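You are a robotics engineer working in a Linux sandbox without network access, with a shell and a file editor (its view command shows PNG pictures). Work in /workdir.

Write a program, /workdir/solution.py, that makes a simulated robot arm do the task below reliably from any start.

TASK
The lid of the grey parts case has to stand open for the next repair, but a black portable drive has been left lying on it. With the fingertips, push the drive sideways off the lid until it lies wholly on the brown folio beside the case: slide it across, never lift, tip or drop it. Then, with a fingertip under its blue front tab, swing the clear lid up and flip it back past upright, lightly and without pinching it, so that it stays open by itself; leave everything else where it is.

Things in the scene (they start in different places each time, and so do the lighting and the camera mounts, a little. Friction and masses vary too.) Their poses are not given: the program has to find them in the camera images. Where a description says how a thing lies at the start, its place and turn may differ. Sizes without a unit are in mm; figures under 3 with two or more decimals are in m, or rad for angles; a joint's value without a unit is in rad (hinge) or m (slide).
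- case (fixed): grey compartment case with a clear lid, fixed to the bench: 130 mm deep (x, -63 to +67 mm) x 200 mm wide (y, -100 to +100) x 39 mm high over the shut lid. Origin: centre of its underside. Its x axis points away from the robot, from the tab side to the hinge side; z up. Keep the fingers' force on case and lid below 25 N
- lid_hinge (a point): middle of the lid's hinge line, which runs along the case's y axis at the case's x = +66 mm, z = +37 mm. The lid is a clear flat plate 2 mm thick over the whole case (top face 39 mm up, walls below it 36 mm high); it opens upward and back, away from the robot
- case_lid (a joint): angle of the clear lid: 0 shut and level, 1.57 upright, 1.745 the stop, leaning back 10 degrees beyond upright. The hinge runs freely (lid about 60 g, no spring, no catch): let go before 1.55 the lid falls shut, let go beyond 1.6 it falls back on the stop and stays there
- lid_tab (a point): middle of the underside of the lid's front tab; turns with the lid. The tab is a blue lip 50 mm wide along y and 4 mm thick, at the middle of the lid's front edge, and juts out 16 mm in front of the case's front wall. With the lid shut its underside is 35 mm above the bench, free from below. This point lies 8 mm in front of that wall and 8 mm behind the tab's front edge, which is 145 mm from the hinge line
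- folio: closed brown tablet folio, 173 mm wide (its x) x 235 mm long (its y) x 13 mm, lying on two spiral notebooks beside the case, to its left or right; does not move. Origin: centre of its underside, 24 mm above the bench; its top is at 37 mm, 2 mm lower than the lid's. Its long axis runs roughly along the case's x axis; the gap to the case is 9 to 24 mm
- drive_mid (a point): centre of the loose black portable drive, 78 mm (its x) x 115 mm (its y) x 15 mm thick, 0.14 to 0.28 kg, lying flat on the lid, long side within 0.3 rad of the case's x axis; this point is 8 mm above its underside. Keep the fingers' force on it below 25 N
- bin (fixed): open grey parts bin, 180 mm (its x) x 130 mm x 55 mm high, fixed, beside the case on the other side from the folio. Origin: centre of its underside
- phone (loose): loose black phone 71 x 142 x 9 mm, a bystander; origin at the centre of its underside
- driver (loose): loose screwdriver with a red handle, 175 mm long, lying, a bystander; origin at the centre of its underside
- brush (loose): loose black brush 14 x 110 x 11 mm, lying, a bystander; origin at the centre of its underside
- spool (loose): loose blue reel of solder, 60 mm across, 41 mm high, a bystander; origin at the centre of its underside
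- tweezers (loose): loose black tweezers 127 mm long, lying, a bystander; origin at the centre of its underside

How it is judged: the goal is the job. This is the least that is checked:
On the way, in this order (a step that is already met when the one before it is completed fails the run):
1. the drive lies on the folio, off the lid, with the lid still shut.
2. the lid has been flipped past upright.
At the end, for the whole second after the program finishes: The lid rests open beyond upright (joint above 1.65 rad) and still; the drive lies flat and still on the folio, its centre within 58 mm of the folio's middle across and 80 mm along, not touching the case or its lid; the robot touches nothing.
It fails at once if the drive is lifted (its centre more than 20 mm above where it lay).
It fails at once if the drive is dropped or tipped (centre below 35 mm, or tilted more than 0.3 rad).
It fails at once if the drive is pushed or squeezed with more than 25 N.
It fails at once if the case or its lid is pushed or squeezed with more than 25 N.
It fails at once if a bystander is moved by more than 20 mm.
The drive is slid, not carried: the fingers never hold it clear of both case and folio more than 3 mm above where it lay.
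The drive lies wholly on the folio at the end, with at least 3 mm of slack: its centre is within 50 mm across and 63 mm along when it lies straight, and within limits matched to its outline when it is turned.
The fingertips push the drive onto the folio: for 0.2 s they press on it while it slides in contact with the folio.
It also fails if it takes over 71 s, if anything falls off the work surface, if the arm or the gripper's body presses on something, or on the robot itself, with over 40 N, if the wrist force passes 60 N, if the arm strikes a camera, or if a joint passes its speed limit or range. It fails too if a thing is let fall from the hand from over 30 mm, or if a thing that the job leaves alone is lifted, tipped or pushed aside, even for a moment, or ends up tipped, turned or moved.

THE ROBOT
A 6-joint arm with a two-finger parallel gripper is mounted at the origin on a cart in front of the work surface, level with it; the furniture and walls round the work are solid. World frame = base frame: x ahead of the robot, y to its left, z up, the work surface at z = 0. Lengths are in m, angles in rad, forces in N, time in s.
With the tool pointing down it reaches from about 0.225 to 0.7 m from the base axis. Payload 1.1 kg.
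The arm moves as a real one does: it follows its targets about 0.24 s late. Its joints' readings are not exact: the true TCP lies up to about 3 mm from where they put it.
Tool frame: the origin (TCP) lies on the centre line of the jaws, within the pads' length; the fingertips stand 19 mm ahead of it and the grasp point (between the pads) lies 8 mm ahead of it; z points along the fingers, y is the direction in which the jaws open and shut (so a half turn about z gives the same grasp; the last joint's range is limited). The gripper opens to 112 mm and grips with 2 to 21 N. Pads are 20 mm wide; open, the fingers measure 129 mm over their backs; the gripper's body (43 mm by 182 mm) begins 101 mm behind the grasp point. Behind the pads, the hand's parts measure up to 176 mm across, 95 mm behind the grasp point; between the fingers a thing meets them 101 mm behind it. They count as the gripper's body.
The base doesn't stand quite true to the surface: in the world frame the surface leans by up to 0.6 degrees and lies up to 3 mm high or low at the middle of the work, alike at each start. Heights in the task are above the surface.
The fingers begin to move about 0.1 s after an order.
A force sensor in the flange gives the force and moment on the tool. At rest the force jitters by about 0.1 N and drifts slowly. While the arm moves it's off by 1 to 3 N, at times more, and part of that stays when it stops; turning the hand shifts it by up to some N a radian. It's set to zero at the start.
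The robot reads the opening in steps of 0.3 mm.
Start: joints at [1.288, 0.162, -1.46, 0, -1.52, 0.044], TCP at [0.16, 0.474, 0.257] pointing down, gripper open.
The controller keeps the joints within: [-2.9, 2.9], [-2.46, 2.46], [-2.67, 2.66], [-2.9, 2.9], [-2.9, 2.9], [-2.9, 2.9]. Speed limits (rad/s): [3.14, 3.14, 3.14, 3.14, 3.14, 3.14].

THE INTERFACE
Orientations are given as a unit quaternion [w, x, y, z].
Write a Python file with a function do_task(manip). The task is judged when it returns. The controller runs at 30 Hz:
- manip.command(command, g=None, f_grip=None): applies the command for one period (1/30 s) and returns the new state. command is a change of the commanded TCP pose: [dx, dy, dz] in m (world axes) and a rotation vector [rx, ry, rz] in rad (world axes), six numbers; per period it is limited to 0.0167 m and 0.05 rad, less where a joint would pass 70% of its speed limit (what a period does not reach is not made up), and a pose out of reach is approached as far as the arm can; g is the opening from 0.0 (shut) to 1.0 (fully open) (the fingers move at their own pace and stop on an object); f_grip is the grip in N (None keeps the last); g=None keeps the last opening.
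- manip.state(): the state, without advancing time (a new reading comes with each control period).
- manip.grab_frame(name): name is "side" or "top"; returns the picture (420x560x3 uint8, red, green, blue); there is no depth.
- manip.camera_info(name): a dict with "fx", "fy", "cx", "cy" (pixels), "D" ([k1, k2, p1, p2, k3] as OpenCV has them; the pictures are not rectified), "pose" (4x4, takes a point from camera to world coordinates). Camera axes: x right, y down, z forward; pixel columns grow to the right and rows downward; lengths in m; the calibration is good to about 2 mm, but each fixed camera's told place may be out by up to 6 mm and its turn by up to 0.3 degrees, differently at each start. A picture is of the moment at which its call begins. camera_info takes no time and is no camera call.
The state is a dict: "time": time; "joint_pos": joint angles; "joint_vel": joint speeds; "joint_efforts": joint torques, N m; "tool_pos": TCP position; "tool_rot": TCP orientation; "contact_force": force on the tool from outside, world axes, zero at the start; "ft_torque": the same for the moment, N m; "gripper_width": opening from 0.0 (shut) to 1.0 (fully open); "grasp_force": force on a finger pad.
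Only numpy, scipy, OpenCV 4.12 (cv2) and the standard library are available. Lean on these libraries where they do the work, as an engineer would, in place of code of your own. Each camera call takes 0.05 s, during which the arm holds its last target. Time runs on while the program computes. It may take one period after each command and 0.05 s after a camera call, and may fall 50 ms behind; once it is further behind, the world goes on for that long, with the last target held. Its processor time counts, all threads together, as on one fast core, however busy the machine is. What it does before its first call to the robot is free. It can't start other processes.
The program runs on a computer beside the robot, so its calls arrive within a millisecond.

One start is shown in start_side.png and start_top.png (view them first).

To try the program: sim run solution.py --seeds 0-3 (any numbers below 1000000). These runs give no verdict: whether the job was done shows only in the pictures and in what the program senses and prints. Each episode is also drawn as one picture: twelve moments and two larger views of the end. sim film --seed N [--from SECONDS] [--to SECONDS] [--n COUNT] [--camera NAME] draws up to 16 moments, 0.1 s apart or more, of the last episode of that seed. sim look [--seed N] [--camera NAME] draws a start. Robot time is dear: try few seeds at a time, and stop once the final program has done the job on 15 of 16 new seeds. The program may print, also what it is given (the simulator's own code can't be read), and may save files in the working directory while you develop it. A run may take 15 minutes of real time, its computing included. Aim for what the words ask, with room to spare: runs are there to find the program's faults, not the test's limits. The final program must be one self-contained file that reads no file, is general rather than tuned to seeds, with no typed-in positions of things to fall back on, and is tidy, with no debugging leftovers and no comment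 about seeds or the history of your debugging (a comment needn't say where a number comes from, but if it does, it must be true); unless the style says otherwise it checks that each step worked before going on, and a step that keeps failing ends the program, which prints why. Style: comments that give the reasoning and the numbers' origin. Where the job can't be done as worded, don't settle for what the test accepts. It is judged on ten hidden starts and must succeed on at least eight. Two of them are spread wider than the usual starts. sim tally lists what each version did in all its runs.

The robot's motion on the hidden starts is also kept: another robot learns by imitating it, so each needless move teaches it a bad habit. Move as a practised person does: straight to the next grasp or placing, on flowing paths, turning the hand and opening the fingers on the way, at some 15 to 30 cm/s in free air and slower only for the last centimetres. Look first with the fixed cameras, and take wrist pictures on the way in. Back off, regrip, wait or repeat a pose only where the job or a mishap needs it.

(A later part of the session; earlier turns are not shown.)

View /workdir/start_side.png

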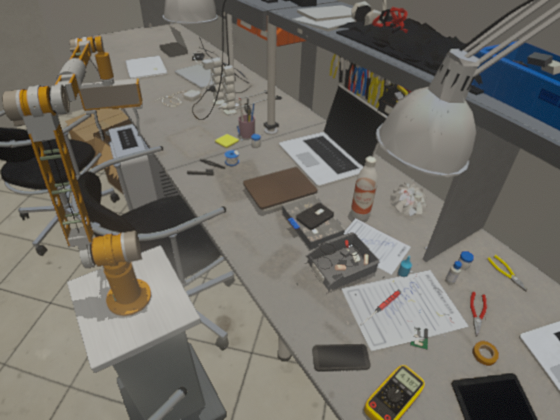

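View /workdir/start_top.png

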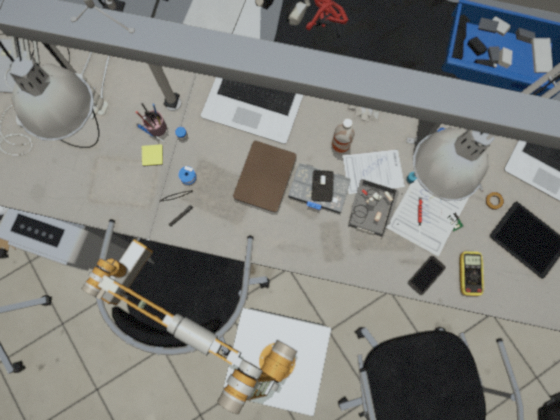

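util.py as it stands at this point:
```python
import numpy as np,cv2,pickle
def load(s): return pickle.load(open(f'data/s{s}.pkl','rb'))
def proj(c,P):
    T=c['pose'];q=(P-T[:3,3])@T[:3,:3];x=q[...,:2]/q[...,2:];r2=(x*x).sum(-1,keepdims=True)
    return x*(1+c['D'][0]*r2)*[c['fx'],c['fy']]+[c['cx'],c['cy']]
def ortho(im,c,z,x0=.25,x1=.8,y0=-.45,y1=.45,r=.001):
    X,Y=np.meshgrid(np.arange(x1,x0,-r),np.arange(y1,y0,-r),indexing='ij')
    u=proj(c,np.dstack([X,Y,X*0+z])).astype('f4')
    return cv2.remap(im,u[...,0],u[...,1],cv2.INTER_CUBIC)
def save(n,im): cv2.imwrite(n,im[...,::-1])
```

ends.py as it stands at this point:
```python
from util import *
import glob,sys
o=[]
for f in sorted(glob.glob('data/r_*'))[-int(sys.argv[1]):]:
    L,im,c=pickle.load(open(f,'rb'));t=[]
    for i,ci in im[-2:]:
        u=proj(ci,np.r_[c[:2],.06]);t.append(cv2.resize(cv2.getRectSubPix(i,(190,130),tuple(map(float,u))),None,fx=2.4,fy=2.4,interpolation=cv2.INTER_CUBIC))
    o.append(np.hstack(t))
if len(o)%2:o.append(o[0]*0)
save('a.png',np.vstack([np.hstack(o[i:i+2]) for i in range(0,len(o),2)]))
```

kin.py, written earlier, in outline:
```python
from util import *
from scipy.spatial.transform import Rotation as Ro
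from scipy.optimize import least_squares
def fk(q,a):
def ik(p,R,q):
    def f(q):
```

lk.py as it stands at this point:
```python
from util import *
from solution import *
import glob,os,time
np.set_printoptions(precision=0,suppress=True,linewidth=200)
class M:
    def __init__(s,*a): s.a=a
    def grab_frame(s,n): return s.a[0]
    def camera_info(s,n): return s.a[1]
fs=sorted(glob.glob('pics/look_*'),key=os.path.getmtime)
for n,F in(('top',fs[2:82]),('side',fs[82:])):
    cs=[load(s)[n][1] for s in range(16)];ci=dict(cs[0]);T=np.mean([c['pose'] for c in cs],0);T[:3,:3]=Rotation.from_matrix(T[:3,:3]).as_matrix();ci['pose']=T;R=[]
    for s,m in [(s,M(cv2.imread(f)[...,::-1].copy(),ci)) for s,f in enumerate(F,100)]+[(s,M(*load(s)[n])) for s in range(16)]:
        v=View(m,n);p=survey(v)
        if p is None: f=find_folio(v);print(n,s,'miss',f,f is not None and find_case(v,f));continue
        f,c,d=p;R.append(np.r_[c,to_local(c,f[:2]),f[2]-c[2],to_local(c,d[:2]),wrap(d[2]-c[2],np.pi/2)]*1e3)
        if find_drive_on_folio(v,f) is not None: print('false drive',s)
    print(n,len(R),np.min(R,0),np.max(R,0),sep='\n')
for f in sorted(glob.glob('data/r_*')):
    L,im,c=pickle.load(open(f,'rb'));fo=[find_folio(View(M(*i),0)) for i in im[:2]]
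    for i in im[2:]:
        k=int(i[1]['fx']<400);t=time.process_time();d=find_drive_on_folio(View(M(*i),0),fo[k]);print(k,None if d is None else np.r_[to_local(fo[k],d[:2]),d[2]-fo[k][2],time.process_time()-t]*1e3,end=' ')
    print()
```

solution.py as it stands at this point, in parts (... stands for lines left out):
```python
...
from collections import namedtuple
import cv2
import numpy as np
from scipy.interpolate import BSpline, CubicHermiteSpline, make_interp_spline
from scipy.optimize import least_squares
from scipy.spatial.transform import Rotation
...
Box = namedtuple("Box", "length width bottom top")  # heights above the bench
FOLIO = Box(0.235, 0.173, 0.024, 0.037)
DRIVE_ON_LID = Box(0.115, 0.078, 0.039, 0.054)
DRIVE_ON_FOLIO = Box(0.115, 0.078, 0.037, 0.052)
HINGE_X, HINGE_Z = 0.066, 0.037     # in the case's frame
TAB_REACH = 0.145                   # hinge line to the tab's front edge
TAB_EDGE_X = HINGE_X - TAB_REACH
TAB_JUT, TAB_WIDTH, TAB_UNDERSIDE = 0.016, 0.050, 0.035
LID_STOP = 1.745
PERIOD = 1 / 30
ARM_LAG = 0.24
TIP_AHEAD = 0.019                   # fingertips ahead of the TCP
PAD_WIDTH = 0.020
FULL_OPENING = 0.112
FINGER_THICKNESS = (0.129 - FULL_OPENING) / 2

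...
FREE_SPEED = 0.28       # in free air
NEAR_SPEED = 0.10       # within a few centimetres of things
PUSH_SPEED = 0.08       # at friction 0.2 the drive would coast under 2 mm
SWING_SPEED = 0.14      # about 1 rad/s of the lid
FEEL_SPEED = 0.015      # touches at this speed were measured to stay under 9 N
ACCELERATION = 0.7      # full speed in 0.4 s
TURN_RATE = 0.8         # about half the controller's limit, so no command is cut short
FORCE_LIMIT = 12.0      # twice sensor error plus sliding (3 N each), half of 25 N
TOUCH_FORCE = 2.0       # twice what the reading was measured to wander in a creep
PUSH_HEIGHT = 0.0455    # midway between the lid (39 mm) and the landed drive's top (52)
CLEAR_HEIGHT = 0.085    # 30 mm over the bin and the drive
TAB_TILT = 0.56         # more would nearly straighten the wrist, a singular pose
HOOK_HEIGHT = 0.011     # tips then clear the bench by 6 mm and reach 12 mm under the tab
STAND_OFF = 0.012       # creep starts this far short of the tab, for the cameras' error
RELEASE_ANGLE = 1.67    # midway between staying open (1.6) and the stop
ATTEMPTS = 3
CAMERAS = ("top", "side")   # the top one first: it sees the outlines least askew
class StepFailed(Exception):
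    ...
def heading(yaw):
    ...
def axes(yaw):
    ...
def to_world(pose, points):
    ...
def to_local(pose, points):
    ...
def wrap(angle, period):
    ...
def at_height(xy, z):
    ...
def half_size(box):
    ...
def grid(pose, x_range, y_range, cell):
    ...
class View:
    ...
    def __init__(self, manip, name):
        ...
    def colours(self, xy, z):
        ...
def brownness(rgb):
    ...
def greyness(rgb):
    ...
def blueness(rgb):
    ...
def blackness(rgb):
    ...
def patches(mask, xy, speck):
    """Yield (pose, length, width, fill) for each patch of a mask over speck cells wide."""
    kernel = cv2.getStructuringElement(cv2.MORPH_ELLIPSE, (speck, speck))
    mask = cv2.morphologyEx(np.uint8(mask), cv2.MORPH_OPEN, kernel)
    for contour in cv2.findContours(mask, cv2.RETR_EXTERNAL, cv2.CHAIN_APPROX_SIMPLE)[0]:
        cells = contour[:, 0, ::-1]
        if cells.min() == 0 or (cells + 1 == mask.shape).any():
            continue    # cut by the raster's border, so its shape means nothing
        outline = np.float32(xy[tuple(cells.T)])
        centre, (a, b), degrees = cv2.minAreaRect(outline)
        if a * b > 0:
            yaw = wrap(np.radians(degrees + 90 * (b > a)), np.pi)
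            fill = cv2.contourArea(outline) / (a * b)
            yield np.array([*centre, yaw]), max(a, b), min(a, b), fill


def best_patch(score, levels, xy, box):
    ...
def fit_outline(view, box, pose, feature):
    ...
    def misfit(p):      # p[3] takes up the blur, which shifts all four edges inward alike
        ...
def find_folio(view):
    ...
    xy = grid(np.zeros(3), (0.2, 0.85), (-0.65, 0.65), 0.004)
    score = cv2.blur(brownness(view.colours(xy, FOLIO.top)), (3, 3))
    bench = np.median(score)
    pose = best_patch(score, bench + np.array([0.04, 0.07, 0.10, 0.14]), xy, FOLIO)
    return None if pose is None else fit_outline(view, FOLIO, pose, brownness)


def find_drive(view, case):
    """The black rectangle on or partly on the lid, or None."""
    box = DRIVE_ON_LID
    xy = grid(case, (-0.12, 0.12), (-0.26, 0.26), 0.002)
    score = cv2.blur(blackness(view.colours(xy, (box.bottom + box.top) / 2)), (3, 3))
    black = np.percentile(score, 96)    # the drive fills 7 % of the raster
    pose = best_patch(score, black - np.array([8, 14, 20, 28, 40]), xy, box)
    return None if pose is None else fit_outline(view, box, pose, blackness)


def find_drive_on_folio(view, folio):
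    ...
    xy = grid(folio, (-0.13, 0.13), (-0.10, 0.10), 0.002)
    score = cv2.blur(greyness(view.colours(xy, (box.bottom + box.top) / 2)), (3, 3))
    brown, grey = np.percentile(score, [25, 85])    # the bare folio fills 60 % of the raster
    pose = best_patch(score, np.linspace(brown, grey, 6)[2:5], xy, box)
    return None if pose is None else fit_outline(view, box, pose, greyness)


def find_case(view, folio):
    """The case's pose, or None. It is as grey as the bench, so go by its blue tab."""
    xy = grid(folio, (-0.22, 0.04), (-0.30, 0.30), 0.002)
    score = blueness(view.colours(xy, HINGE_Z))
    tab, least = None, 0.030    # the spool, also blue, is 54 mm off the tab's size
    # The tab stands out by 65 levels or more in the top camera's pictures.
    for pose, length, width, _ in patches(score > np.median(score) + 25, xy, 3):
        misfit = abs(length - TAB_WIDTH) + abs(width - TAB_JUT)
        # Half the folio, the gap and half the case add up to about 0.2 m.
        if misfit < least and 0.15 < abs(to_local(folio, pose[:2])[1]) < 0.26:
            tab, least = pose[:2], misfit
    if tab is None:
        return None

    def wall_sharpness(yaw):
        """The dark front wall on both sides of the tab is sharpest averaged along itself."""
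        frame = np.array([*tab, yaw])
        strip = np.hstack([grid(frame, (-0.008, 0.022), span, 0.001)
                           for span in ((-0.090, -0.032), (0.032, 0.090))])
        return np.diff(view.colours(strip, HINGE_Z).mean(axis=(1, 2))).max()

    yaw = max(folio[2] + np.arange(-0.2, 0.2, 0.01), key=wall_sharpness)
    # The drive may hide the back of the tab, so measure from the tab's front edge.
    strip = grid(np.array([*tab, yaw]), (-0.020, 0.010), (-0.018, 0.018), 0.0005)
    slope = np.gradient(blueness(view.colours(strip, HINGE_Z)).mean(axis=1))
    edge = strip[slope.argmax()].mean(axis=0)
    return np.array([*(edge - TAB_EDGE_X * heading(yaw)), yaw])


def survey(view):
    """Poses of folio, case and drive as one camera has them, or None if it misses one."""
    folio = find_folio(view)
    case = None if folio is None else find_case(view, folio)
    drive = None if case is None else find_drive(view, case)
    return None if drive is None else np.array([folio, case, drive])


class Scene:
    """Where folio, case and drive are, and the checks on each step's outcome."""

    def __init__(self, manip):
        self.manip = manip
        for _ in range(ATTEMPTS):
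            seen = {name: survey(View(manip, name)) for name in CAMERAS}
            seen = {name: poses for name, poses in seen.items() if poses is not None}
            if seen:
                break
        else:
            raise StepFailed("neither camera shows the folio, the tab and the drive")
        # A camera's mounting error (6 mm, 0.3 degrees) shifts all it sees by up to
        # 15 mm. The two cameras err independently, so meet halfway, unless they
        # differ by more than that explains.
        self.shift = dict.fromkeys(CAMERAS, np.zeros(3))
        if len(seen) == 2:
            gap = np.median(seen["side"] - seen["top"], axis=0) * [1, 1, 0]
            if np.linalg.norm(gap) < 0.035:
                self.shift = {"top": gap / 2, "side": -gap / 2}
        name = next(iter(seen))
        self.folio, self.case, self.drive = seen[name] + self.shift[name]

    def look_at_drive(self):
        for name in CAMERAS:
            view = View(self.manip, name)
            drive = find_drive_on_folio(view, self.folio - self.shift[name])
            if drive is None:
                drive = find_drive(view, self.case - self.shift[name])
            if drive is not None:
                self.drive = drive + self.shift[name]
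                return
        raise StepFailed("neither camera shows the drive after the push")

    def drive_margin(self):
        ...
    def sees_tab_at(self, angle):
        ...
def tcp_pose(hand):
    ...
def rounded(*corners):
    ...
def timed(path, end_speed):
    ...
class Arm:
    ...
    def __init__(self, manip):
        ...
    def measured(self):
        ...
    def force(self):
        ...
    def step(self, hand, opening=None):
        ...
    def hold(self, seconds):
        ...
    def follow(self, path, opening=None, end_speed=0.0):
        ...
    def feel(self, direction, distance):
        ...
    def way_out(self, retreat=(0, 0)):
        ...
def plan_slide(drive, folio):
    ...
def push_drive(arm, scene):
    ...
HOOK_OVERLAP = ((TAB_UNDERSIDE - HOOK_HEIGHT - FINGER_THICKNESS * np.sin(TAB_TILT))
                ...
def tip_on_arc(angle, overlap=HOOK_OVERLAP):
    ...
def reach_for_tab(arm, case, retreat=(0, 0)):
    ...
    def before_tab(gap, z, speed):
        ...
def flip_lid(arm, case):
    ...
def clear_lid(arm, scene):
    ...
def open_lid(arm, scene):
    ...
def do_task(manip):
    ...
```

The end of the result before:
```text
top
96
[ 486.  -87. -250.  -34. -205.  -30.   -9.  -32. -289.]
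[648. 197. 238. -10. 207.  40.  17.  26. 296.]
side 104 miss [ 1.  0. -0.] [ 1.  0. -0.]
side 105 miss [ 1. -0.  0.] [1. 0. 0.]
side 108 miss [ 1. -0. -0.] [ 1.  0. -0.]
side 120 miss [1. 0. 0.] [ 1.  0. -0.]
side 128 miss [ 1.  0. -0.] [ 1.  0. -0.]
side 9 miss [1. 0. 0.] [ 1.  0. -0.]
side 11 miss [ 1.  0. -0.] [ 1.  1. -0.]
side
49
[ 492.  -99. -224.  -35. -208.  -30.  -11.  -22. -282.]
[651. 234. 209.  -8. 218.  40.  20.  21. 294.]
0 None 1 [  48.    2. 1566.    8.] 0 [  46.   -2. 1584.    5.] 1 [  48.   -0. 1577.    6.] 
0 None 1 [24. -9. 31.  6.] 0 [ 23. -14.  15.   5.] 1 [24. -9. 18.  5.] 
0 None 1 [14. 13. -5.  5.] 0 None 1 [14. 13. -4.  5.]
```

```bash
cd /workdir; python3 -c "
from util import *
from solution import *
import glob
class M:
    def __init__(s,*a): s.a=a
    def grab_frame(s,n): return s.a[0]
    def camera_info(s,n): return s.a[1]
o=[]
for f in sorted(glob.glob('data/r_*')):
    L,im,c=pickle.load(open(f,'rb'));fo=find_folio(View(M(*im[0]),0));v=View(M(*im[2]),0)
    t=v.colours(grid(fo,(-.13,.13),(-.1,.1),.002),.045);g=cv2.blur(brownness(t),(3,3));print(np.percentile(g,[5,15,25,50,75]))
    o.append(np.vstack([t,np.dstack([g*1000+50]*3)]).clip(0,255).astype('u1'))
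save('a.png',cv2.resize(np.hstack(o),None,fx=3,fy=3))"
```

View /workdir/a.png

```text
[0.02069685 0.02764294 0.03862922 0.14606921 0.16189118]
[-0.00101751  0.00662467  0.01463325  0.0965197   0.1110082 ]
[0.00371741 0.01371529 0.02250031 0.12565676 0.14561567]
```

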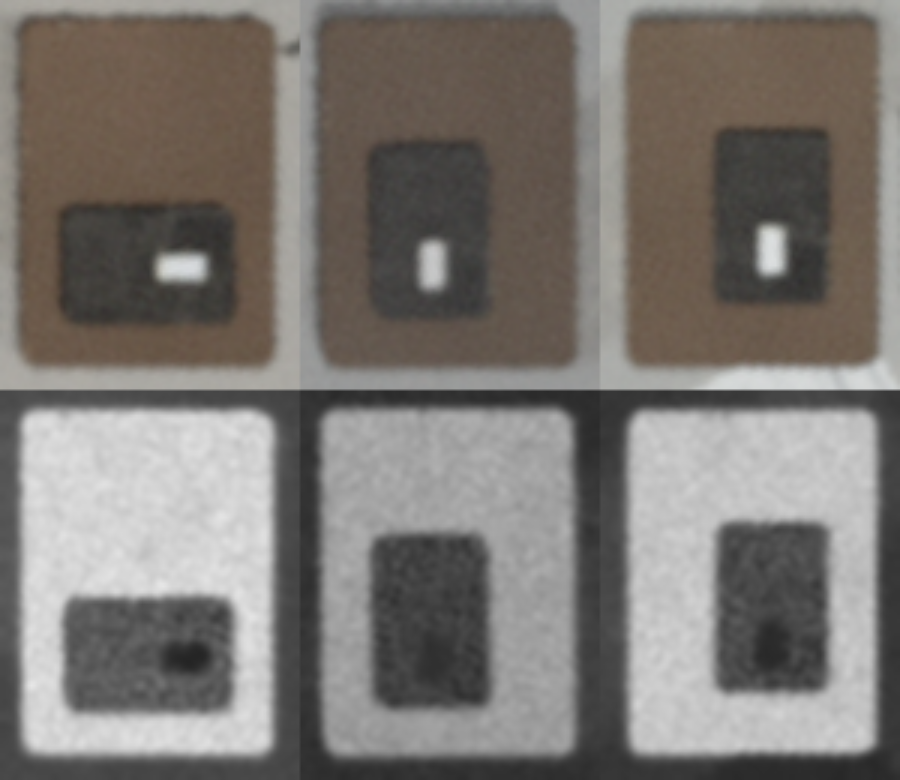

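```bash
cd /workdir; python3 - <<'E'
s=open('solution.py').read()
def rep(a,b):
    global s
    assert s.count(a)==1,a
    s=s.replace(a,b)
rep("RETR_EXTERNAL","RETR_LIST")
rep('''def find_drive(view, case):
    """The black rectangle on or partly on the lid, or None."""''','''def find_drive(view, near):
    """The black rectangle within about 0.1 m of the pose near, or None."""''')
rep("grid(case, (-0.12, 0.12), (-0.26, 0.26), 0.002)","grid(near, (-0.15, 0.15), (-0.18, 0.18), 0.002)")
rep("fills 7 %","fills 8 %")
a=s.index("def find_case");b=s.index("    def wall_sharpness")
s=s[:a]+'''def tab_candidates(view, folio):
    """Yield the middles of the tab-sized blue patches on either side of the folio."""
    xy = grid(folio, (-0.22, 0.08), (-0.30, 0.30), 0.002)
    score = blueness(view.colours(xy, HINGE_Z))
    # In sample pictures the tab stood out by 65 to 105 levels.
    for pose, length, width, _ in patches(score > np.median(score) + 25, xy, 3):
        misfit = abs(length - TAB_WIDTH) + abs(width - TAB_JUT)
        # Half the folio, the gap and half the case add up to about 0.2 m.
        if misfit < 0.030 and 0.15 < abs(to_local(folio, pose[:2])[1]) < 0.26:
            yield pose[:2]


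def fit_case(view, tab, rough_yaw):
    """The case's pose. It is as grey as the bench, so go by its tab and front wall."""
'''+s[b:]
rep("max(folio[2] + np.arange","max(rough_yaw + np.arange")
a=s.index("    case = None if folio");b=s.index("class Scene")
s=s[:a]+'''    if folio is None:
        return None
    for tab in tab_candidates(view, folio):
        case = fit_case(view, tab, folio[2])
        drive = find_drive(view, case)
        # The blue spool's rim can pass for the tab, but no drive lies behind it.
        if drive is not None and (abs(to_local(case, drive[:2])) < LID_HALF_SIZE).all():
            return np.array([folio, case, drive])
    return None


'''+s[b:]
rep("LID_STOP = 1.745\n","LID_HALF_SIZE = (0.065, 0.100)\nLID_STOP = 1.745\n")
rep('''            if drive is None:
                drive = find_drive(view, self.case - self.shift[name])
''','''            for near in (self.folio, self.case):    # it may be at the edge or left behind
                if drive is None:
                    drive = find_drive(view, near)
''')
open('solution.py','w').write(s)
E
sed -i 's/,f is not None and find_case(v,f))/)/' lk.py; python3 lk.py
# fault injection: first push stops 70 mm short, first flip lets go at 0.5 rad
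cat > tail_fault.py <<'E'

_p=plan_slide;_f=flip_lid;_n=[0,0]
def plan_slide(*a):
    c,h,d,f=_p(*a);_n[0]+=1
    return (c[:70],h[:70],d,f) if _n[0]==1 else (c,h,d,f)
def flip_lid(a,c):
    global RELEASE_ANGLE
    _n[1]+=1;RELEASE_ANGLE=.15 if _n[1]==1 else 1.67;print(_n);_f(a,c)
E
cat solution.py tail_fault.py tail_log.py > fault.py; sim run fault.py --seeds 117
cat solution.py tail_log.py > logged.py; sim run logged.py --seeds 139;sim run logged.py --seeds 123; sim run logged.py --seeds 111; python3 ends.py 4
```

View /workdir/a.png

```text
top
96
[ 486.  -87. -250.  -34. -205.  -30.   -9.  -32. -289.]
[648. 197. 238. -10. 207.  40.  17.  26. 296.]
side 105 miss [ 1. -0.  0.]
side 108 miss [ 1. -0. -0.]
side
54
[ 492.  -99. -224.  -35. -208.  -30.  -11.  -22. -283.]
[651. 234. 209.  -8. 218.  40.  20.  21. 298.]
0 [  46.   -2. 1574.    5.] 1 [  48.    2. 1566.    5.] 0 [  46.   -2. 1584.    5.] 1 [  48.   -0. 1577.    4.] 
0 [ 23. -15.  14.   5.] 1 [24. -9. 31.  4.] 0 [ 23. -14.  15.   4.] 1 [24. -9. 18.  5.] 
0 [14. 14. -3.  6.] 1 [14. 13. -5.  4.] 0 [ 14.  14. -14.   4.] 1 [14. 13. -4.  4.] 
seed 117: ran (23.7 s)
  peaks (forces smoothed over 0.04 s; joint_speed as a share of its limit): {'wrist_N': 2.77, 'joint_speed': 0.34}
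  printed:
    [2, 1]
    case [565.3  88.1 177.2] touch err 2.9 lead 2.3
    [2, 2]
    case [565.3  88.1 177.2] touch err 3.4 lead 2.7
    Done: the lid stands open and the drive lies 33 mm inside the folio's edge.
    {'push': 3.1, 'reach': 4.8, 'feel': 4.0, 'swing': 4.3} q5max -0.24 q3min -2.40
    drift [-2.   0.6 -0.1  2.  -2.9]
seed 117 drawn, picture: /workdir/pics/film_23_117.png
1 run
seed 139: ran (14.52 s, 0.05 s of it while the program computed)
  peaks (forces smoothed over 0.04 s; joint_speed as a share of its limit): {'wrist_N': 2.59, 'joint_speed': 0.52}
  printed:
    case [ 507.9   93.2 -163.4] touch err 1.4 lead 2.0
    Done: the lid stands open and the drive lies 26 mm inside the folio's edge.
    {'push': 2.4, 'reach': 3.5, 'feel': 4.7, 'swing': 5.4} q5max -0.42 q3min -2.47
    drift [-2.   0.6 -0.1  2.  -2.9]
seed 139 drawn, picture: /workdir/pics/film_24_139.png
1 run
seed 123: ran (15.07 s)
  peaks (forces smoothed over 0.04 s; joint_speed as a share of its limit): {'wrist_N': 2.05, 'joint_speed': 0.3}
  printed:
    case [ 584.9  -89.7 -127.2] touch err -3.1 lead 2.1
    Done: the lid stands open and the drive lies 28 mm inside the folio's edge.
    {'push': 2.3, 'reach': 2.8, 'feel': 3.1, 'swing': 3.6} q5max -0.24 q3min -2.29
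    drift [-2.   0.6 -0.1  1.9 -2.9]
seed 123 drawn, picture: /workdir/pics/film_25_123.png
1 run
seed 111: ran (15.5 s, 0.05 s of it while the program computed)
  peaks (forces smoothed over 0.04 s; joint_speed as a share of its limit): {'wrist_N': 2.15, 'joint_speed': 0.3}
  printed:
    case [631.8 -22.4  56. ] touch err -1.1 lead 2.4
    Done: the lid stands open and the drive lies 29 mm inside the folio's edge.
    {'push': 2.3, 'reach': 2.6, 'feel': 2.9, 'swing': 3.4} q5max -0.28 q3min -2.17
    drift [-2.   0.7 -0.1  2.1 -2.9]
seed 111 drawn, picture: /workdir/pics/film_26_111.png
1 run
```

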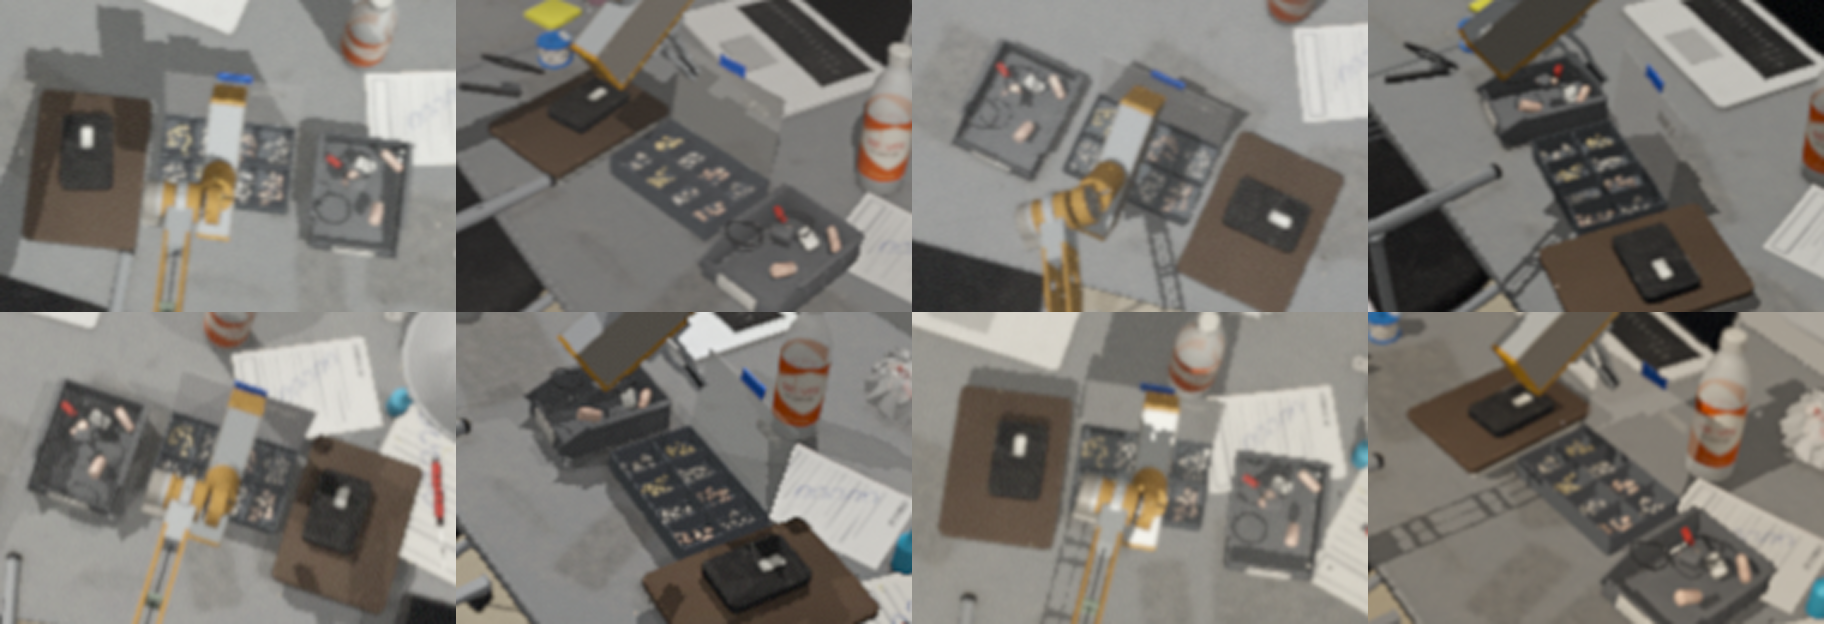

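```bash
cd /workdir; python3 - <<'E'
s=open('solution.py').read()
a=s.index("def survey");b=s.index("    def look_at_drive")
s=s[:a]+'''def survey(view):
    """Poses of folio, case and drive in one camera: all three, the folio alone, or none."""
    folio = find_folio(view)
    if folio is None:
        return []
    for tab in tab_candidates(view, folio):
        case = fit_case(view, tab, folio[2])
        drive = find_drive(view, case)
        # The blue spool's rim can pass for the tab, but no drive lies behind it.
        if drive is not None and (abs(to_local(case, drive[:2])) < LID_HALF_SIZE).all():
            return [folio, case, drive]
    return [folio]


class Scene:
    """Where folio, case and drive are, and the checks on each step's outcome."""

    def __init__(self, manip):
        self.manip = manip
        for _ in range(ATTEMPTS):
            seen = {name: survey(View(manip, name)) for name in CAMERAS}
            best = max(CAMERAS, key=lambda name: len(seen[name]))
            if len(seen[best]) == 3:
                break
        else:
            raise StepFailed("neither camera shows the folio, the tab and the drive")
        # A camera's mounting error (6 mm, 0.3 degrees) shifts all it sees by up to
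        # 15 mm. The two cameras err independently, so meet halfway, unless they
        # differ by more than that explains.
        self.shift = dict.fromkeys(CAMERAS, np.zeros(3))
        gaps = [side - top for side, top in zip(seen["side"], seen["top"])]
        if gaps:
            gap = np.median(gaps, axis=0) * [1, 1, 0]
            if np.linalg.norm(gap) < 0.035:
                self.shift = {"top": gap / 2, "side": -gap / 2}
        self.folio, self.case, self.drive = np.array(seen[best]) + self.shift[best]

'''+s[b:]
open('solution.py','w').write(s)
from kin import *
d=load(0)
T=np.array([[830,325],[845,370],[880,398],[915,402],[955,388],[980,340],[850,275]])/2
S=(np.array([[762,1092],[775,1120],[820,1150],[880,1166],[925,1162],[944,1145]])-[0,840])/2
t=np.linspace(0,2*np.pi,1500)
def f(p):
    C=p[:3]+p[3]*np.c_[np.cos(t),np.sin(t),p[4]*np.cos(t)+p[5]*np.sin(t)]
    return np.concatenate([np.linalg.norm(proj(d[n][1],C)[None]-U[:,None],axis=2).min(1) for n,U in(('top',T),('side',S))])
r=least_squares(f,[.6,-.4,.45,.1,0,0],diff_step=1e-2);print(r.x,r.fun.max())
E
```

```bash
cd /workdir; sim film --seed 123 --from 6 --to 7.5 --n 4 --camera top; cp $(ls -t pics/part_* | head -1) a.png
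```

View /workdir/a.png

```text
[ 0.646 -0.354  0.457  0.108 -0.768 -0.32 ] 7.690567545510965
```

```text
picture: /workdir/pics/part_1_123.png
```

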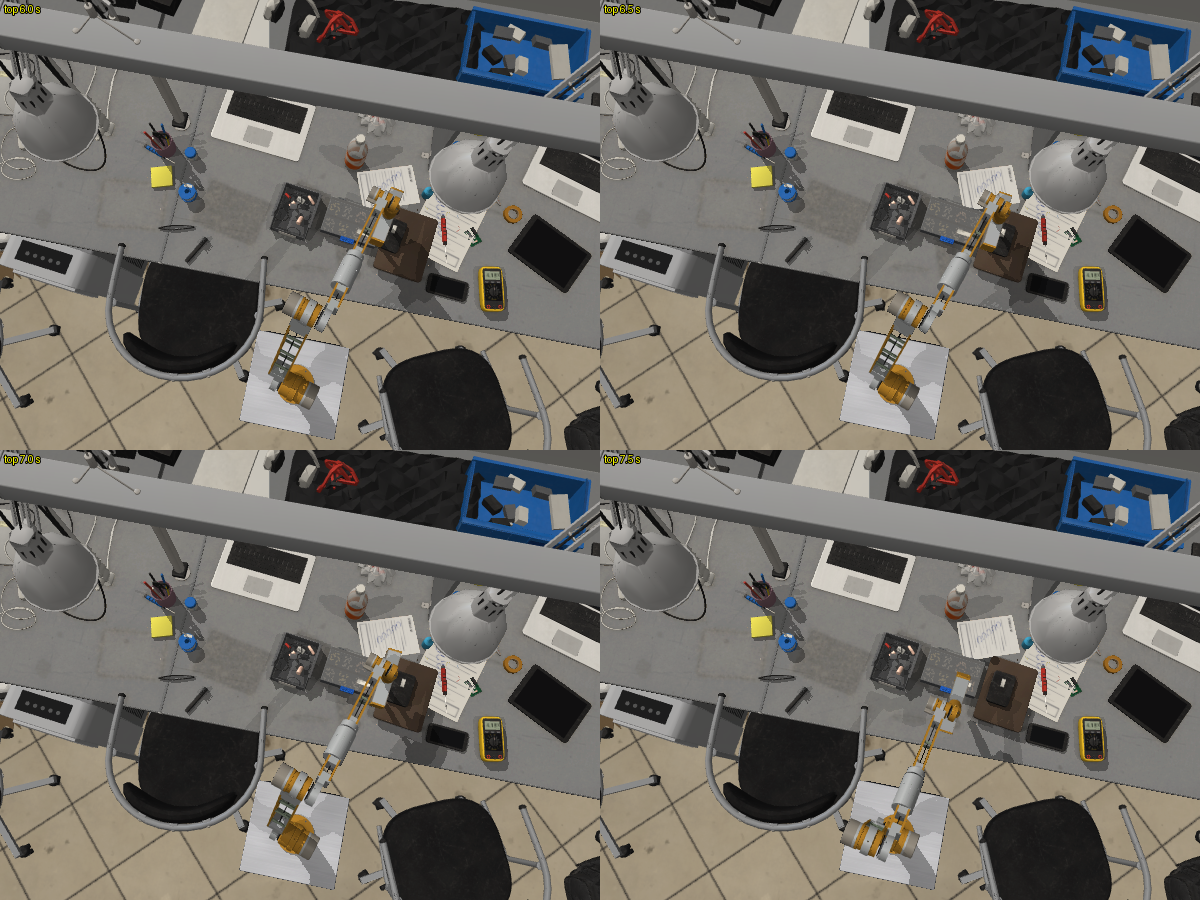

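```bash
cd /workdir; sed -n 18,62p solution.py; sed -n '/^# ---- Step 1/,$p' solution.py; awk 'length>100' solution.py; sim run solution.py --seeds 5000-5007
```

```text
from scipy.optimize import least_squares
from scipy.spatial.transform import Rotation

# ---- From the task description -----------------------------------------------
Box = namedtuple("Box", "length width bottom top")  # heights above the bench
FOLIO = Box(0.235, 0.173, 0.024, 0.037)
DRIVE_ON_LID = Box(0.115, 0.078, 0.039, 0.054)
DRIVE_ON_FOLIO = Box(0.115, 0.078, 0.037, 0.052)
HINGE_X, HINGE_Z = 0.066, 0.037     # in the case's frame
TAB_REACH = 0.145                   # hinge line to the tab's front edge
TAB_EDGE_X = HINGE_X - TAB_REACH
TAB_JUT, TAB_WIDTH, TAB_UNDERSIDE = 0.016, 0.050, 0.035
LID_HALF_SIZE = (0.065, 0.100)
LID_STOP = 1.745
PERIOD = 1 / 30
ARM_LAG = 0.24
TIP_AHEAD = 0.019                   # fingertips ahead of the TCP
PAD_WIDTH = 0.020
FULL_OPENING = 0.112
FINGER_THICKNESS = (0.129 - FULL_OPENING) / 2

# ---- Choices -----------------------------------------------------------------
FREE_SPEED = 0.28       # in free air
NEAR_SPEED = 0.10       # within a few centimetres of things
PUSH_SPEED = 0.08       # at friction 0.2 the drive would coast under 2 mm
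SWING_SPEED = 0.14      # about 1 rad/s of the lid
FEEL_SPEED = 0.015      # touches at this speed were measured to stay under 9 N
ACCELERATION = 0.7      # full speed in 0.4 s
TURN_RATE = 0.8         # about half the controller's limit, so no command is cut short
FORCE_LIMIT = 12.0      # twice sensor error plus sliding (3 N each), half of 25 N
TOUCH_FORCE = 2.0       # twice what the reading was measured to wander in a creep
PUSH_HEIGHT = 0.0455    # midway between the lid (39 mm) and the landed drive's top (52)
CLEAR_HEIGHT = 0.085    # 30 mm over the bin and the drive
TAB_TILT = 0.56         # more would nearly straighten the wrist, a singular pose
HOOK_HEIGHT = 0.011     # tips then clear the bench by 6 mm and reach 12 mm under the tab
STAND_OFF = 0.012       # creep starts this far short of the tab, for the cameras' error
RELEASE_ANGLE = 1.67    # midway between staying open (1.6) and the stop
ATTEMPTS = 3
CAMERAS = ("top", "side")   # the top one first: it sees the outlines least askew


class StepFailed(Exception):
    """The job cannot go on; the message says why."""


# ---- Step 1: the drive -------------------------------------------------------
def plan_slide(drive, folio):
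    """The drive's track: (centres, headings, centre to pushed face, that face's length)."""
    along, across = to_local(folio, drive[:2])
    to_middle = folio[:2] - drive[:2]
    on_lid = abs(across) > FOLIO.width / 2
    wanted = (folio[2] - np.sign(across) * np.pi / 2 if on_lid
              else np.arctan2(to_middle[1], to_middle[0]))
    first = wanted + wrap(drive[2] - wanted, np.pi / 2)     # normal of the best-placed face
    end_on = abs(np.cos(first - drive[2])) > 0.5
    depth, breadth = half_size(DRIVE_ON_LID)[::1 if end_on else -1]
    if on_lid:
        # The nearest place with 35 mm of folio all round, or else the middle.
        room = (half_size(FOLIO) - [breadth, depth] - 0.035).clip(0)
        goal, last = to_world(folio, np.clip([along, across], -room, room)), wanted
    else:
        # A push that fell short leaves no room to steer: go straight on.
        goal, last = drive[:2] + (to_middle @ heading(first)) * heading(first), first
    # The drive always moves square to its pushed face, like a cart, so steering it
    # needs no friction at the fingers.
    tangents = np.linalg.norm(goal - drive[:2]) * heading(np.array([first, last]))
    track = CubicHermiteSpline([0, 1], [drive[:2], goal], tangents)
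    u = np.linspace(0, 1, 100)
    dx, dy = track(u, 1).T
    return track(u), np.unwrap(np.arctan2(dy, dx)), depth, 2 * breadth


def push_drive(arm, scene):
    """Come down behind the drive and push it onto the folio; return the last direction."""
    centres, headings, depth, face = plan_slide(scene.drive, scene.folio)
    tips = centres - (depth + PAD_WIDTH / 2) * heading(headings)
    yaws = headings - headings[0] + wrap(headings[0] + np.pi / 2, np.pi)
    push = np.column_stack(np.broadcast_arrays(*tips.T, PUSH_HEIGHT, yaws, 0, PUSH_SPEED))
    push[:5, 5] /= 2    # meet the drive gently
    # 18 mm covers the cameras' error (15 mm) and the arm's (3 mm).
    behind = tips[0] - 0.018 * heading(headings[0])
    way_in = rounded(*arm.way_out(),
                     [*behind, CLEAR_HEIGHT + 0.02, yaws[0], 0, FREE_SPEED],
                     [*behind, PUSH_HEIGHT + 0.015, yaws[0], 0, NEAR_SPEED],
                     [*behind, PUSH_HEIGHT, yaws[0], 0, PUSH_SPEED / 2],
                     push[0])
    # Fingers half a face apart stay on the face despite that error.
    if not arm.follow(np.vstack([way_in, push]), opening=face / 2):
        print("The push met more resistance than sliding explains.")
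    return heading(headings[-1])


# ---- Step 2: the lid ---------------------------------------------------------
# With the lid shut, the length of the front finger's back that is past the tab's edge.
HOOK_OVERLAP = ((TAB_UNDERSIDE - HOOK_HEIGHT - FINGER_THICKNESS * np.sin(TAB_TILT))
                / np.cos(TAB_TILT))


def tip_on_arc(angle, overlap=HOOK_OVERLAP):
    """Case-frame (x, z) of the fingertips holding the lid at angle, overlap past its edge.

    While the lid is flatter than the finger, the tab's edge rides on the finger's
    back; from there on the very tip presses on the tab's underside.
    """
    underside = (TAB_UNDERSIDE - HINGE_Z) * heading(np.pi / 2 - angle)
    edge = [HINGE_X, HINGE_Z] + TAB_REACH * heading(np.pi - angle) + underside
    slope = np.maximum(angle, np.pi / 2 - TAB_TILT)
    corner = edge + np.expand_dims(overlap, -1) * heading(-slope)
    return corner - FINGER_THICKNESS * heading(TAB_TILT)


def reach_for_tab(arm, case, retreat=(0, 0)):
    """Go to just short of the tab, leaning the fingers and shutting them (so no pinch)."""
    def before_tab(gap, z, speed):
        x = tip_on_arc(0.0)[0] - STAND_OFF - gap
        return [*to_world(case, [x, 0]), z, case[2], TAB_TILT, speed]

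    # The way down runs roughly along the fingers and levels out into the creep.
    path = rounded(*arm.way_out(retreat),
                   before_tab(0.040, CLEAR_HEIGHT, FREE_SPEED),
                   before_tab(0.018, HOOK_HEIGHT + 0.022, NEAR_SPEED),
                   before_tab(0.006, HOOK_HEIGHT, NEAR_SPEED / 2),
                   before_tab(0.0, HOOK_HEIGHT, FEEL_SPEED))
    if not arm.follow(path, opening=0.0, end_speed=FEEL_SPEED):
        raise StepFailed("the hand met an obstacle on its way to the tab")


def flip_lid(arm, case):
    """Feel for the tab, swing the lid past upright and draw back."""
    # The finger gets only 12 mm under the tab, too little to trust the cameras alone.
    if not arm.feel(heading(case[2]), 2.5 * STAND_OFF):
        raise StepFailed("the fingers felt no tab where the cameras showed it")
    touch = to_local(case, arm.target[:2])[0] - FEEL_SPEED * ARM_LAG
    # Place the arc by the touch, 1 mm short so as not to wedge the lid into its hinge.
    correction = touch - tip_on_arc(0.0)[0] - 0.001

    angles = np.linspace(0, RELEASE_ANGLE, 120)
    # The tab slides down the finger until the tip is 11 mm in, on its 16 mm underside.
    x, z = tip_on_arc(angles, np.interp(angles, [0, 0.9], [HOOK_OVERLAP, 0.011])).T
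    xy = to_world(case, np.outer(x + correction, [1, 0]))
    # Slow at both ends: pick the lid up softly, and let it tip over rather than fling it.
    speeds = SWING_SPEED * np.interp(angles, [0, 0.3, 1.2, 1.55], [0.4, 1, 1, 0.4])
    swing = np.column_stack(np.broadcast_arrays(*xy.T, z, case[2], TAB_TILT, speeds))
    arm.step(swing[0, :5])      # at once take back what the target ran on past the touch
    if not arm.follow(swing):
        raise StepFailed("the lid does not swing freely")
    arm.hold(ARM_LAG / 2)       # or the lagging hand would turn back before the arc's end

    # Draw back far enough for the cameras to see the tab.
    here = np.append(arm.target, FREE_SPEED)
    away = here + np.r_[-0.06 * heading(case[2]), 0.03, 0, 0, 0]
    if not arm.follow(np.linspace(here, away, 40)):
        raise StepFailed("the hand met an obstacle as it left the lid")
    arm.hold(ARM_LAG)


# ---- The job -----------------------------------------------------------------
def clear_lid(arm, scene):
    for _ in range(ATTEMPTS):
        pushed = push_drive(arm, scene)
        # Leave backwards as well as up, so that the fingers do not drag the drive's edge.
        reach_for_tab(arm, scene.case, retreat=-0.015 * pushed)
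        # Here the hand is slow anyway and no longer hides the folio.
        scene.look_at_drive()
        if scene.drive_margin() > 0.008:    # the 3 mm asked for, plus 5 mm of doubt
            return
    raise StepFailed(f"the drive is not wholly on the folio after {ATTEMPTS} pushes")


def open_lid(arm, scene):
    for attempt in range(ATTEMPTS):
        if attempt:
            reach_for_tab(arm, scene.case)
        flip_lid(arm, scene.case)
        if scene.sees_tab_at(LID_STOP):
            return
        if not scene.sees_tab_at(0.0):
            raise StepFailed("the cameras show the lid neither open nor shut")
    raise StepFailed(f"the lid fell shut {ATTEMPTS} times")


def do_task(manip):
    try:
        scene = Scene(manip)
        arm = Arm(manip)
        clear_lid(arm, scene)
        open_lid(arm, scene)
    except StepFailed as reason:
        print(f"Stopped: {reason}.")
    else:
        print(f"Done: the lid stands open and the drive lies "
              f"{1000 * scene.drive_margin():.0f} mm inside the folio's edge.")
seed 5000: ran (13.57 s)
  peaks (forces smoothed over 0.04 s; joint_speed as a share of its limit): {'wrist_N': 2.73, 'joint_speed': 0.33}
  printed:
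    Done: the lid stands open and the drive lies 30 mm inside the folio's edge.
seed 5001: ran (13.83 s)
  peaks (forces smoothed over 0.04 s; joint_speed as a share of its limit): {'wrist_N': 2.41, 'joint_speed': 0.49}
  printed:
    Done: the lid stands open and the drive lies 33 mm inside the folio's edge.
seed 5002: ran (13.88 s, 0.05 s of it while the program computed)
  peaks (forces smoothed over 0.04 s; joint_speed as a share of its limit): {'wrist_N': 2.09, 'joint_speed': 0.35}
  printed:
    Done: the lid stands open and the drive lies 33 mm inside the folio's edge.
seed 5003: ran (13.4 s)
  peaks (forces smoothed over 0.04 s; joint_speed as a share of its limit): {'wrist_N': 2.9, 'joint_speed': 0.46}
  printed:
    Done: the lid stands open and the drive lies 27 mm inside the folio's edge.
seed 5004: ran (14.35 s)
  peaks (forces smoothed over 0.04 s; joint_speed as a share of its limit): {'wrist_N': 3.22, 'joint_speed': 0.33}
  printed:
    Done: the lid stands open and the drive lies 31 mm inside the folio's edge.
seed 5005: ran (13.4 s)
  peaks (forces smoothed over 0.04 s; joint_speed as a share of its limit): {'wrist_N': 2.57, 'joint_speed': 0.44}
  printed:
    Done: the lid stands open and the drive lies 31 mm inside the folio's edge.
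seed 5006: ran (13.93 s)
  peaks (forces smoothed over 0.04 s; joint_speed as a share of its limit): {'wrist_N': 2.53, 'joint_speed': 0.48}
  printed:
    Done: the lid stands open and the drive lies 24 mm inside the folio's edge.
seed 5007: ran (14.58 s)
  peaks (forces smoothed over 0.04 s; joint_speed as a share of its limit): {'wrist_N': 3.28, 'joint_speed': 0.34}
  printed:
    Done: the lid stands open and the drive lies 33 mm inside the folio's edge.
seed 5000 drawn, picture: /workdir/pics/film_34_5000.png
seed 5001 drawn, picture: /workdir/pics/film_34_5001.png
seed 5002 drawn, picture: /workdir/pics/film_34_5002.png
seed 5003 drawn, picture: /workdir/pics/film_34_5003.png
seed 5004 drawn, picture: /workdir/pics/film_34_5004.png
seed 5005 drawn, picture: /workdir/pics/film_34_5005.png
seed 5006 drawn, picture: /workdir/pics/film_34_5006.png
seed 5007 drawn, picture: /workdir/pics/film_34_5007.png
8 run
```

```bash
cd /workdir; sim run solution.py --seeds 5008-5015 | grep -v -e drawn -e printed; sim tally; python3 -c "
import cv2,glob,numpy as np
o=[]
for s in range(5000,5016):
    i=cv2.imread(sorted(glob.glob(f'pics/film_*_{s}.png'))[-1]);o.append(cv2.resize(np.hstack([i[790:970,200:440],i[810:990,820:1040]]),None,fx=1.3,fy=1.3))
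o+=[o[0]*0]*2
cv2.imwrite('a.png',np.vstack([np.hstack(o[k:k+3]) for k in range(0,18,3)]))"
```

View /workdir/a.png

```text
seed 5008: ran (14.74 s, 0.06 s of it while the program computed)
  peaks (forces smoothed over 0.04 s; joint_speed as a share of its limit): {'wrist_N': 2.16, 'joint_speed': 0.34}
    Done: the lid stands open and the drive lies 33 mm inside the folio's edge.
seed 5009: ran (14.0 s)
  peaks (forces smoothed over 0.04 s; joint_speed as a share of its limit): {'wrist_N': 2.28, 'joint_speed': 0.34}
    Done: the lid stands open and the drive lies 31 mm inside the folio's edge.
seed 5010: ran (15.07 s)
  peaks (forces smoothed over 0.04 s; joint_speed as a share of its limit): {'wrist_N': 2.48, 'joint_speed': 0.32}
    Done: the lid stands open and the drive lies 22 mm inside the folio's edge.
seed 5011: ran (14.72 s, 0.05 s of it while the program computed)
  peaks (forces smoothed over 0.04 s; joint_speed as a share of its limit): {'wrist_N': 2.85, 'joint_speed': 0.32}
    Done: the lid stands open and the drive lies 26 mm inside the folio's edge.
seed 5012: ran (14.58 s)
  peaks (forces smoothed over 0.04 s; joint_speed as a share of its limit): {'wrist_N': 2.79, 'joint_speed': 0.33}
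    Done: the lid stands open and the drive lies 32 mm inside the folio's edge.
seed 5013: ran (13.73 s)
  peaks (forces smoothed over 0.04 s; joint_speed as a share of its limit): {'wrist_N': 2.45, 'joint_speed': 0.37}
    Done: the lid stands open and the drive lies 28 mm inside the folio's edge.
seed 5014: ran (13.93 s)
  peaks (forces smoothed over 0.04 s; joint_speed as a share of its limit): {'wrist_N': 2.5, 'joint_speed': 0.33}
    Done: the lid stands open and the drive lies 22 mm inside the folio's edge.
seed 5015: ran (13.92 s)
  peaks (forces smoothed over 0.04 s; joint_speed as a share of its limit): {'wrist_N': 2.98, 'joint_speed': 0.33}
    Done: the lid stands open and the drive lies 24 mm inside the folio's edge.
8 run
version 1, grab.py: 1 runs, on seeds 0; peak wrist force 0 N, highest fall 0 mm, largest shift of a thing to be left alone 0 mm
version 2, grab.py: 15 runs, on seeds 1-15; peak wrist force 0 N, highest fall 0 mm, largest shift of a thing to be left alone 0 mm
version 3, probe.py: 1 runs, on seeds 3; peak wrist force 9 N, highest fall 0 mm, largest shift of a thing to be left alone 0 mm
version 4, probe.py: 1 runs, on seeds 3; peak wrist force 30 N, highest fall 0 mm, largest shift of a thing to be left alone 0 mm
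version 5, probe.py: 1 runs, on seeds 5; peak wrist force 6 N, highest fall 0 mm, largest shift of a thing to be left alone 0 mm
version 6, logged.py: 3 runs, on seeds 4-6; peak wrist force 2 N, highest fall 0 mm, largest shift of a thing to be left alone 0 mm
version 7, fault.py: 1 runs, on seeds 117; peak wrist force 3 N, highest fall 0 mm, largest shift of a thing to be left alone 0 mm
version 8, logged.py: 3 runs, on seeds 111,123,139; peak wrist force 3 N, highest fall 0 mm, largest shift of a thing to be left alone 0 mm
version 9, solution.py as it stands: 16 runs, on seeds 5000-5015; peak wrist force 3 N, highest fall 0 mm, largest shift of a thing to be left alone 0 mm
```

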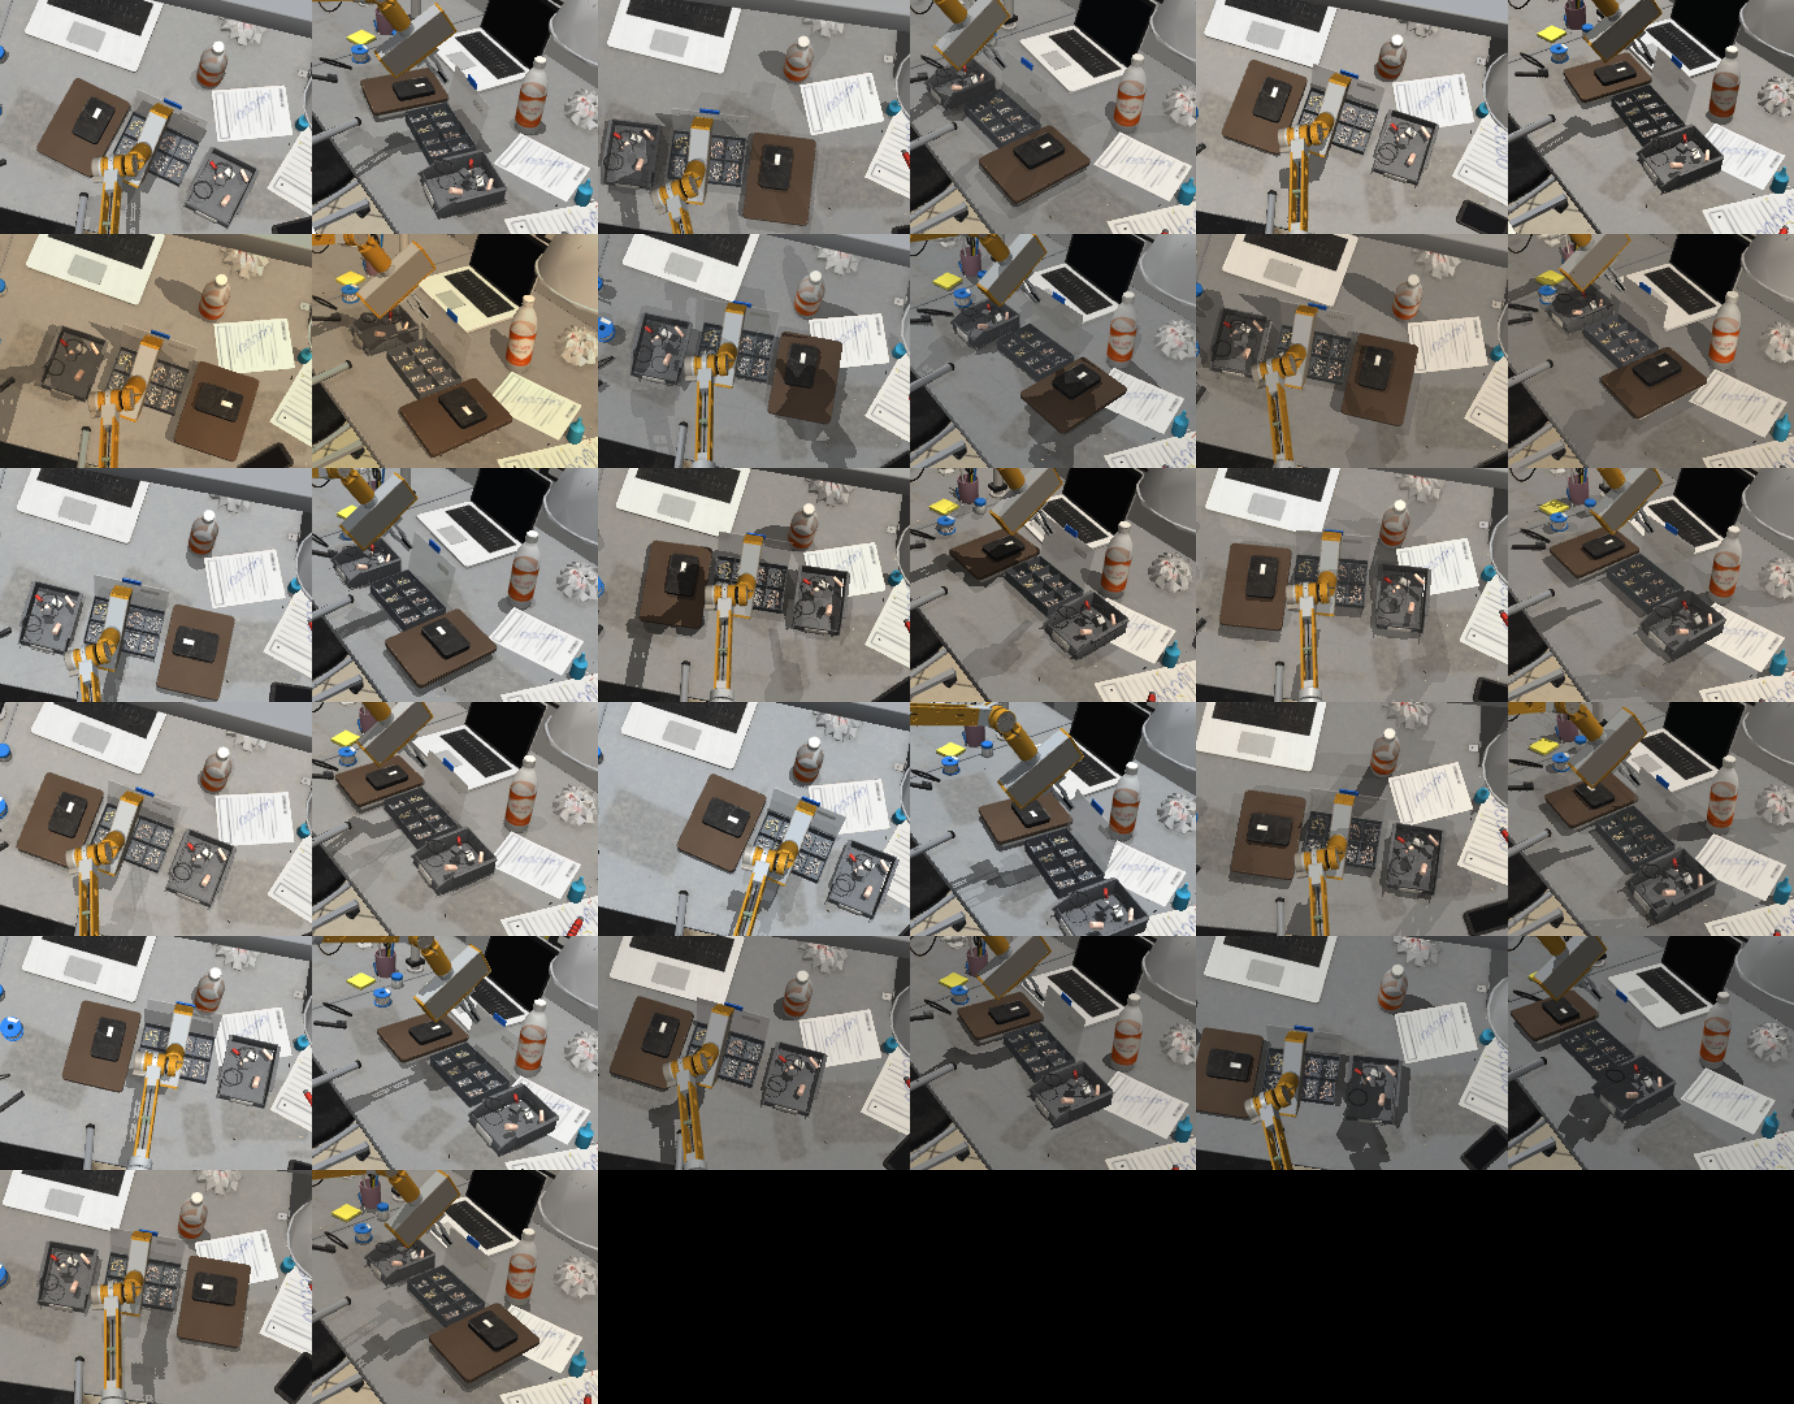

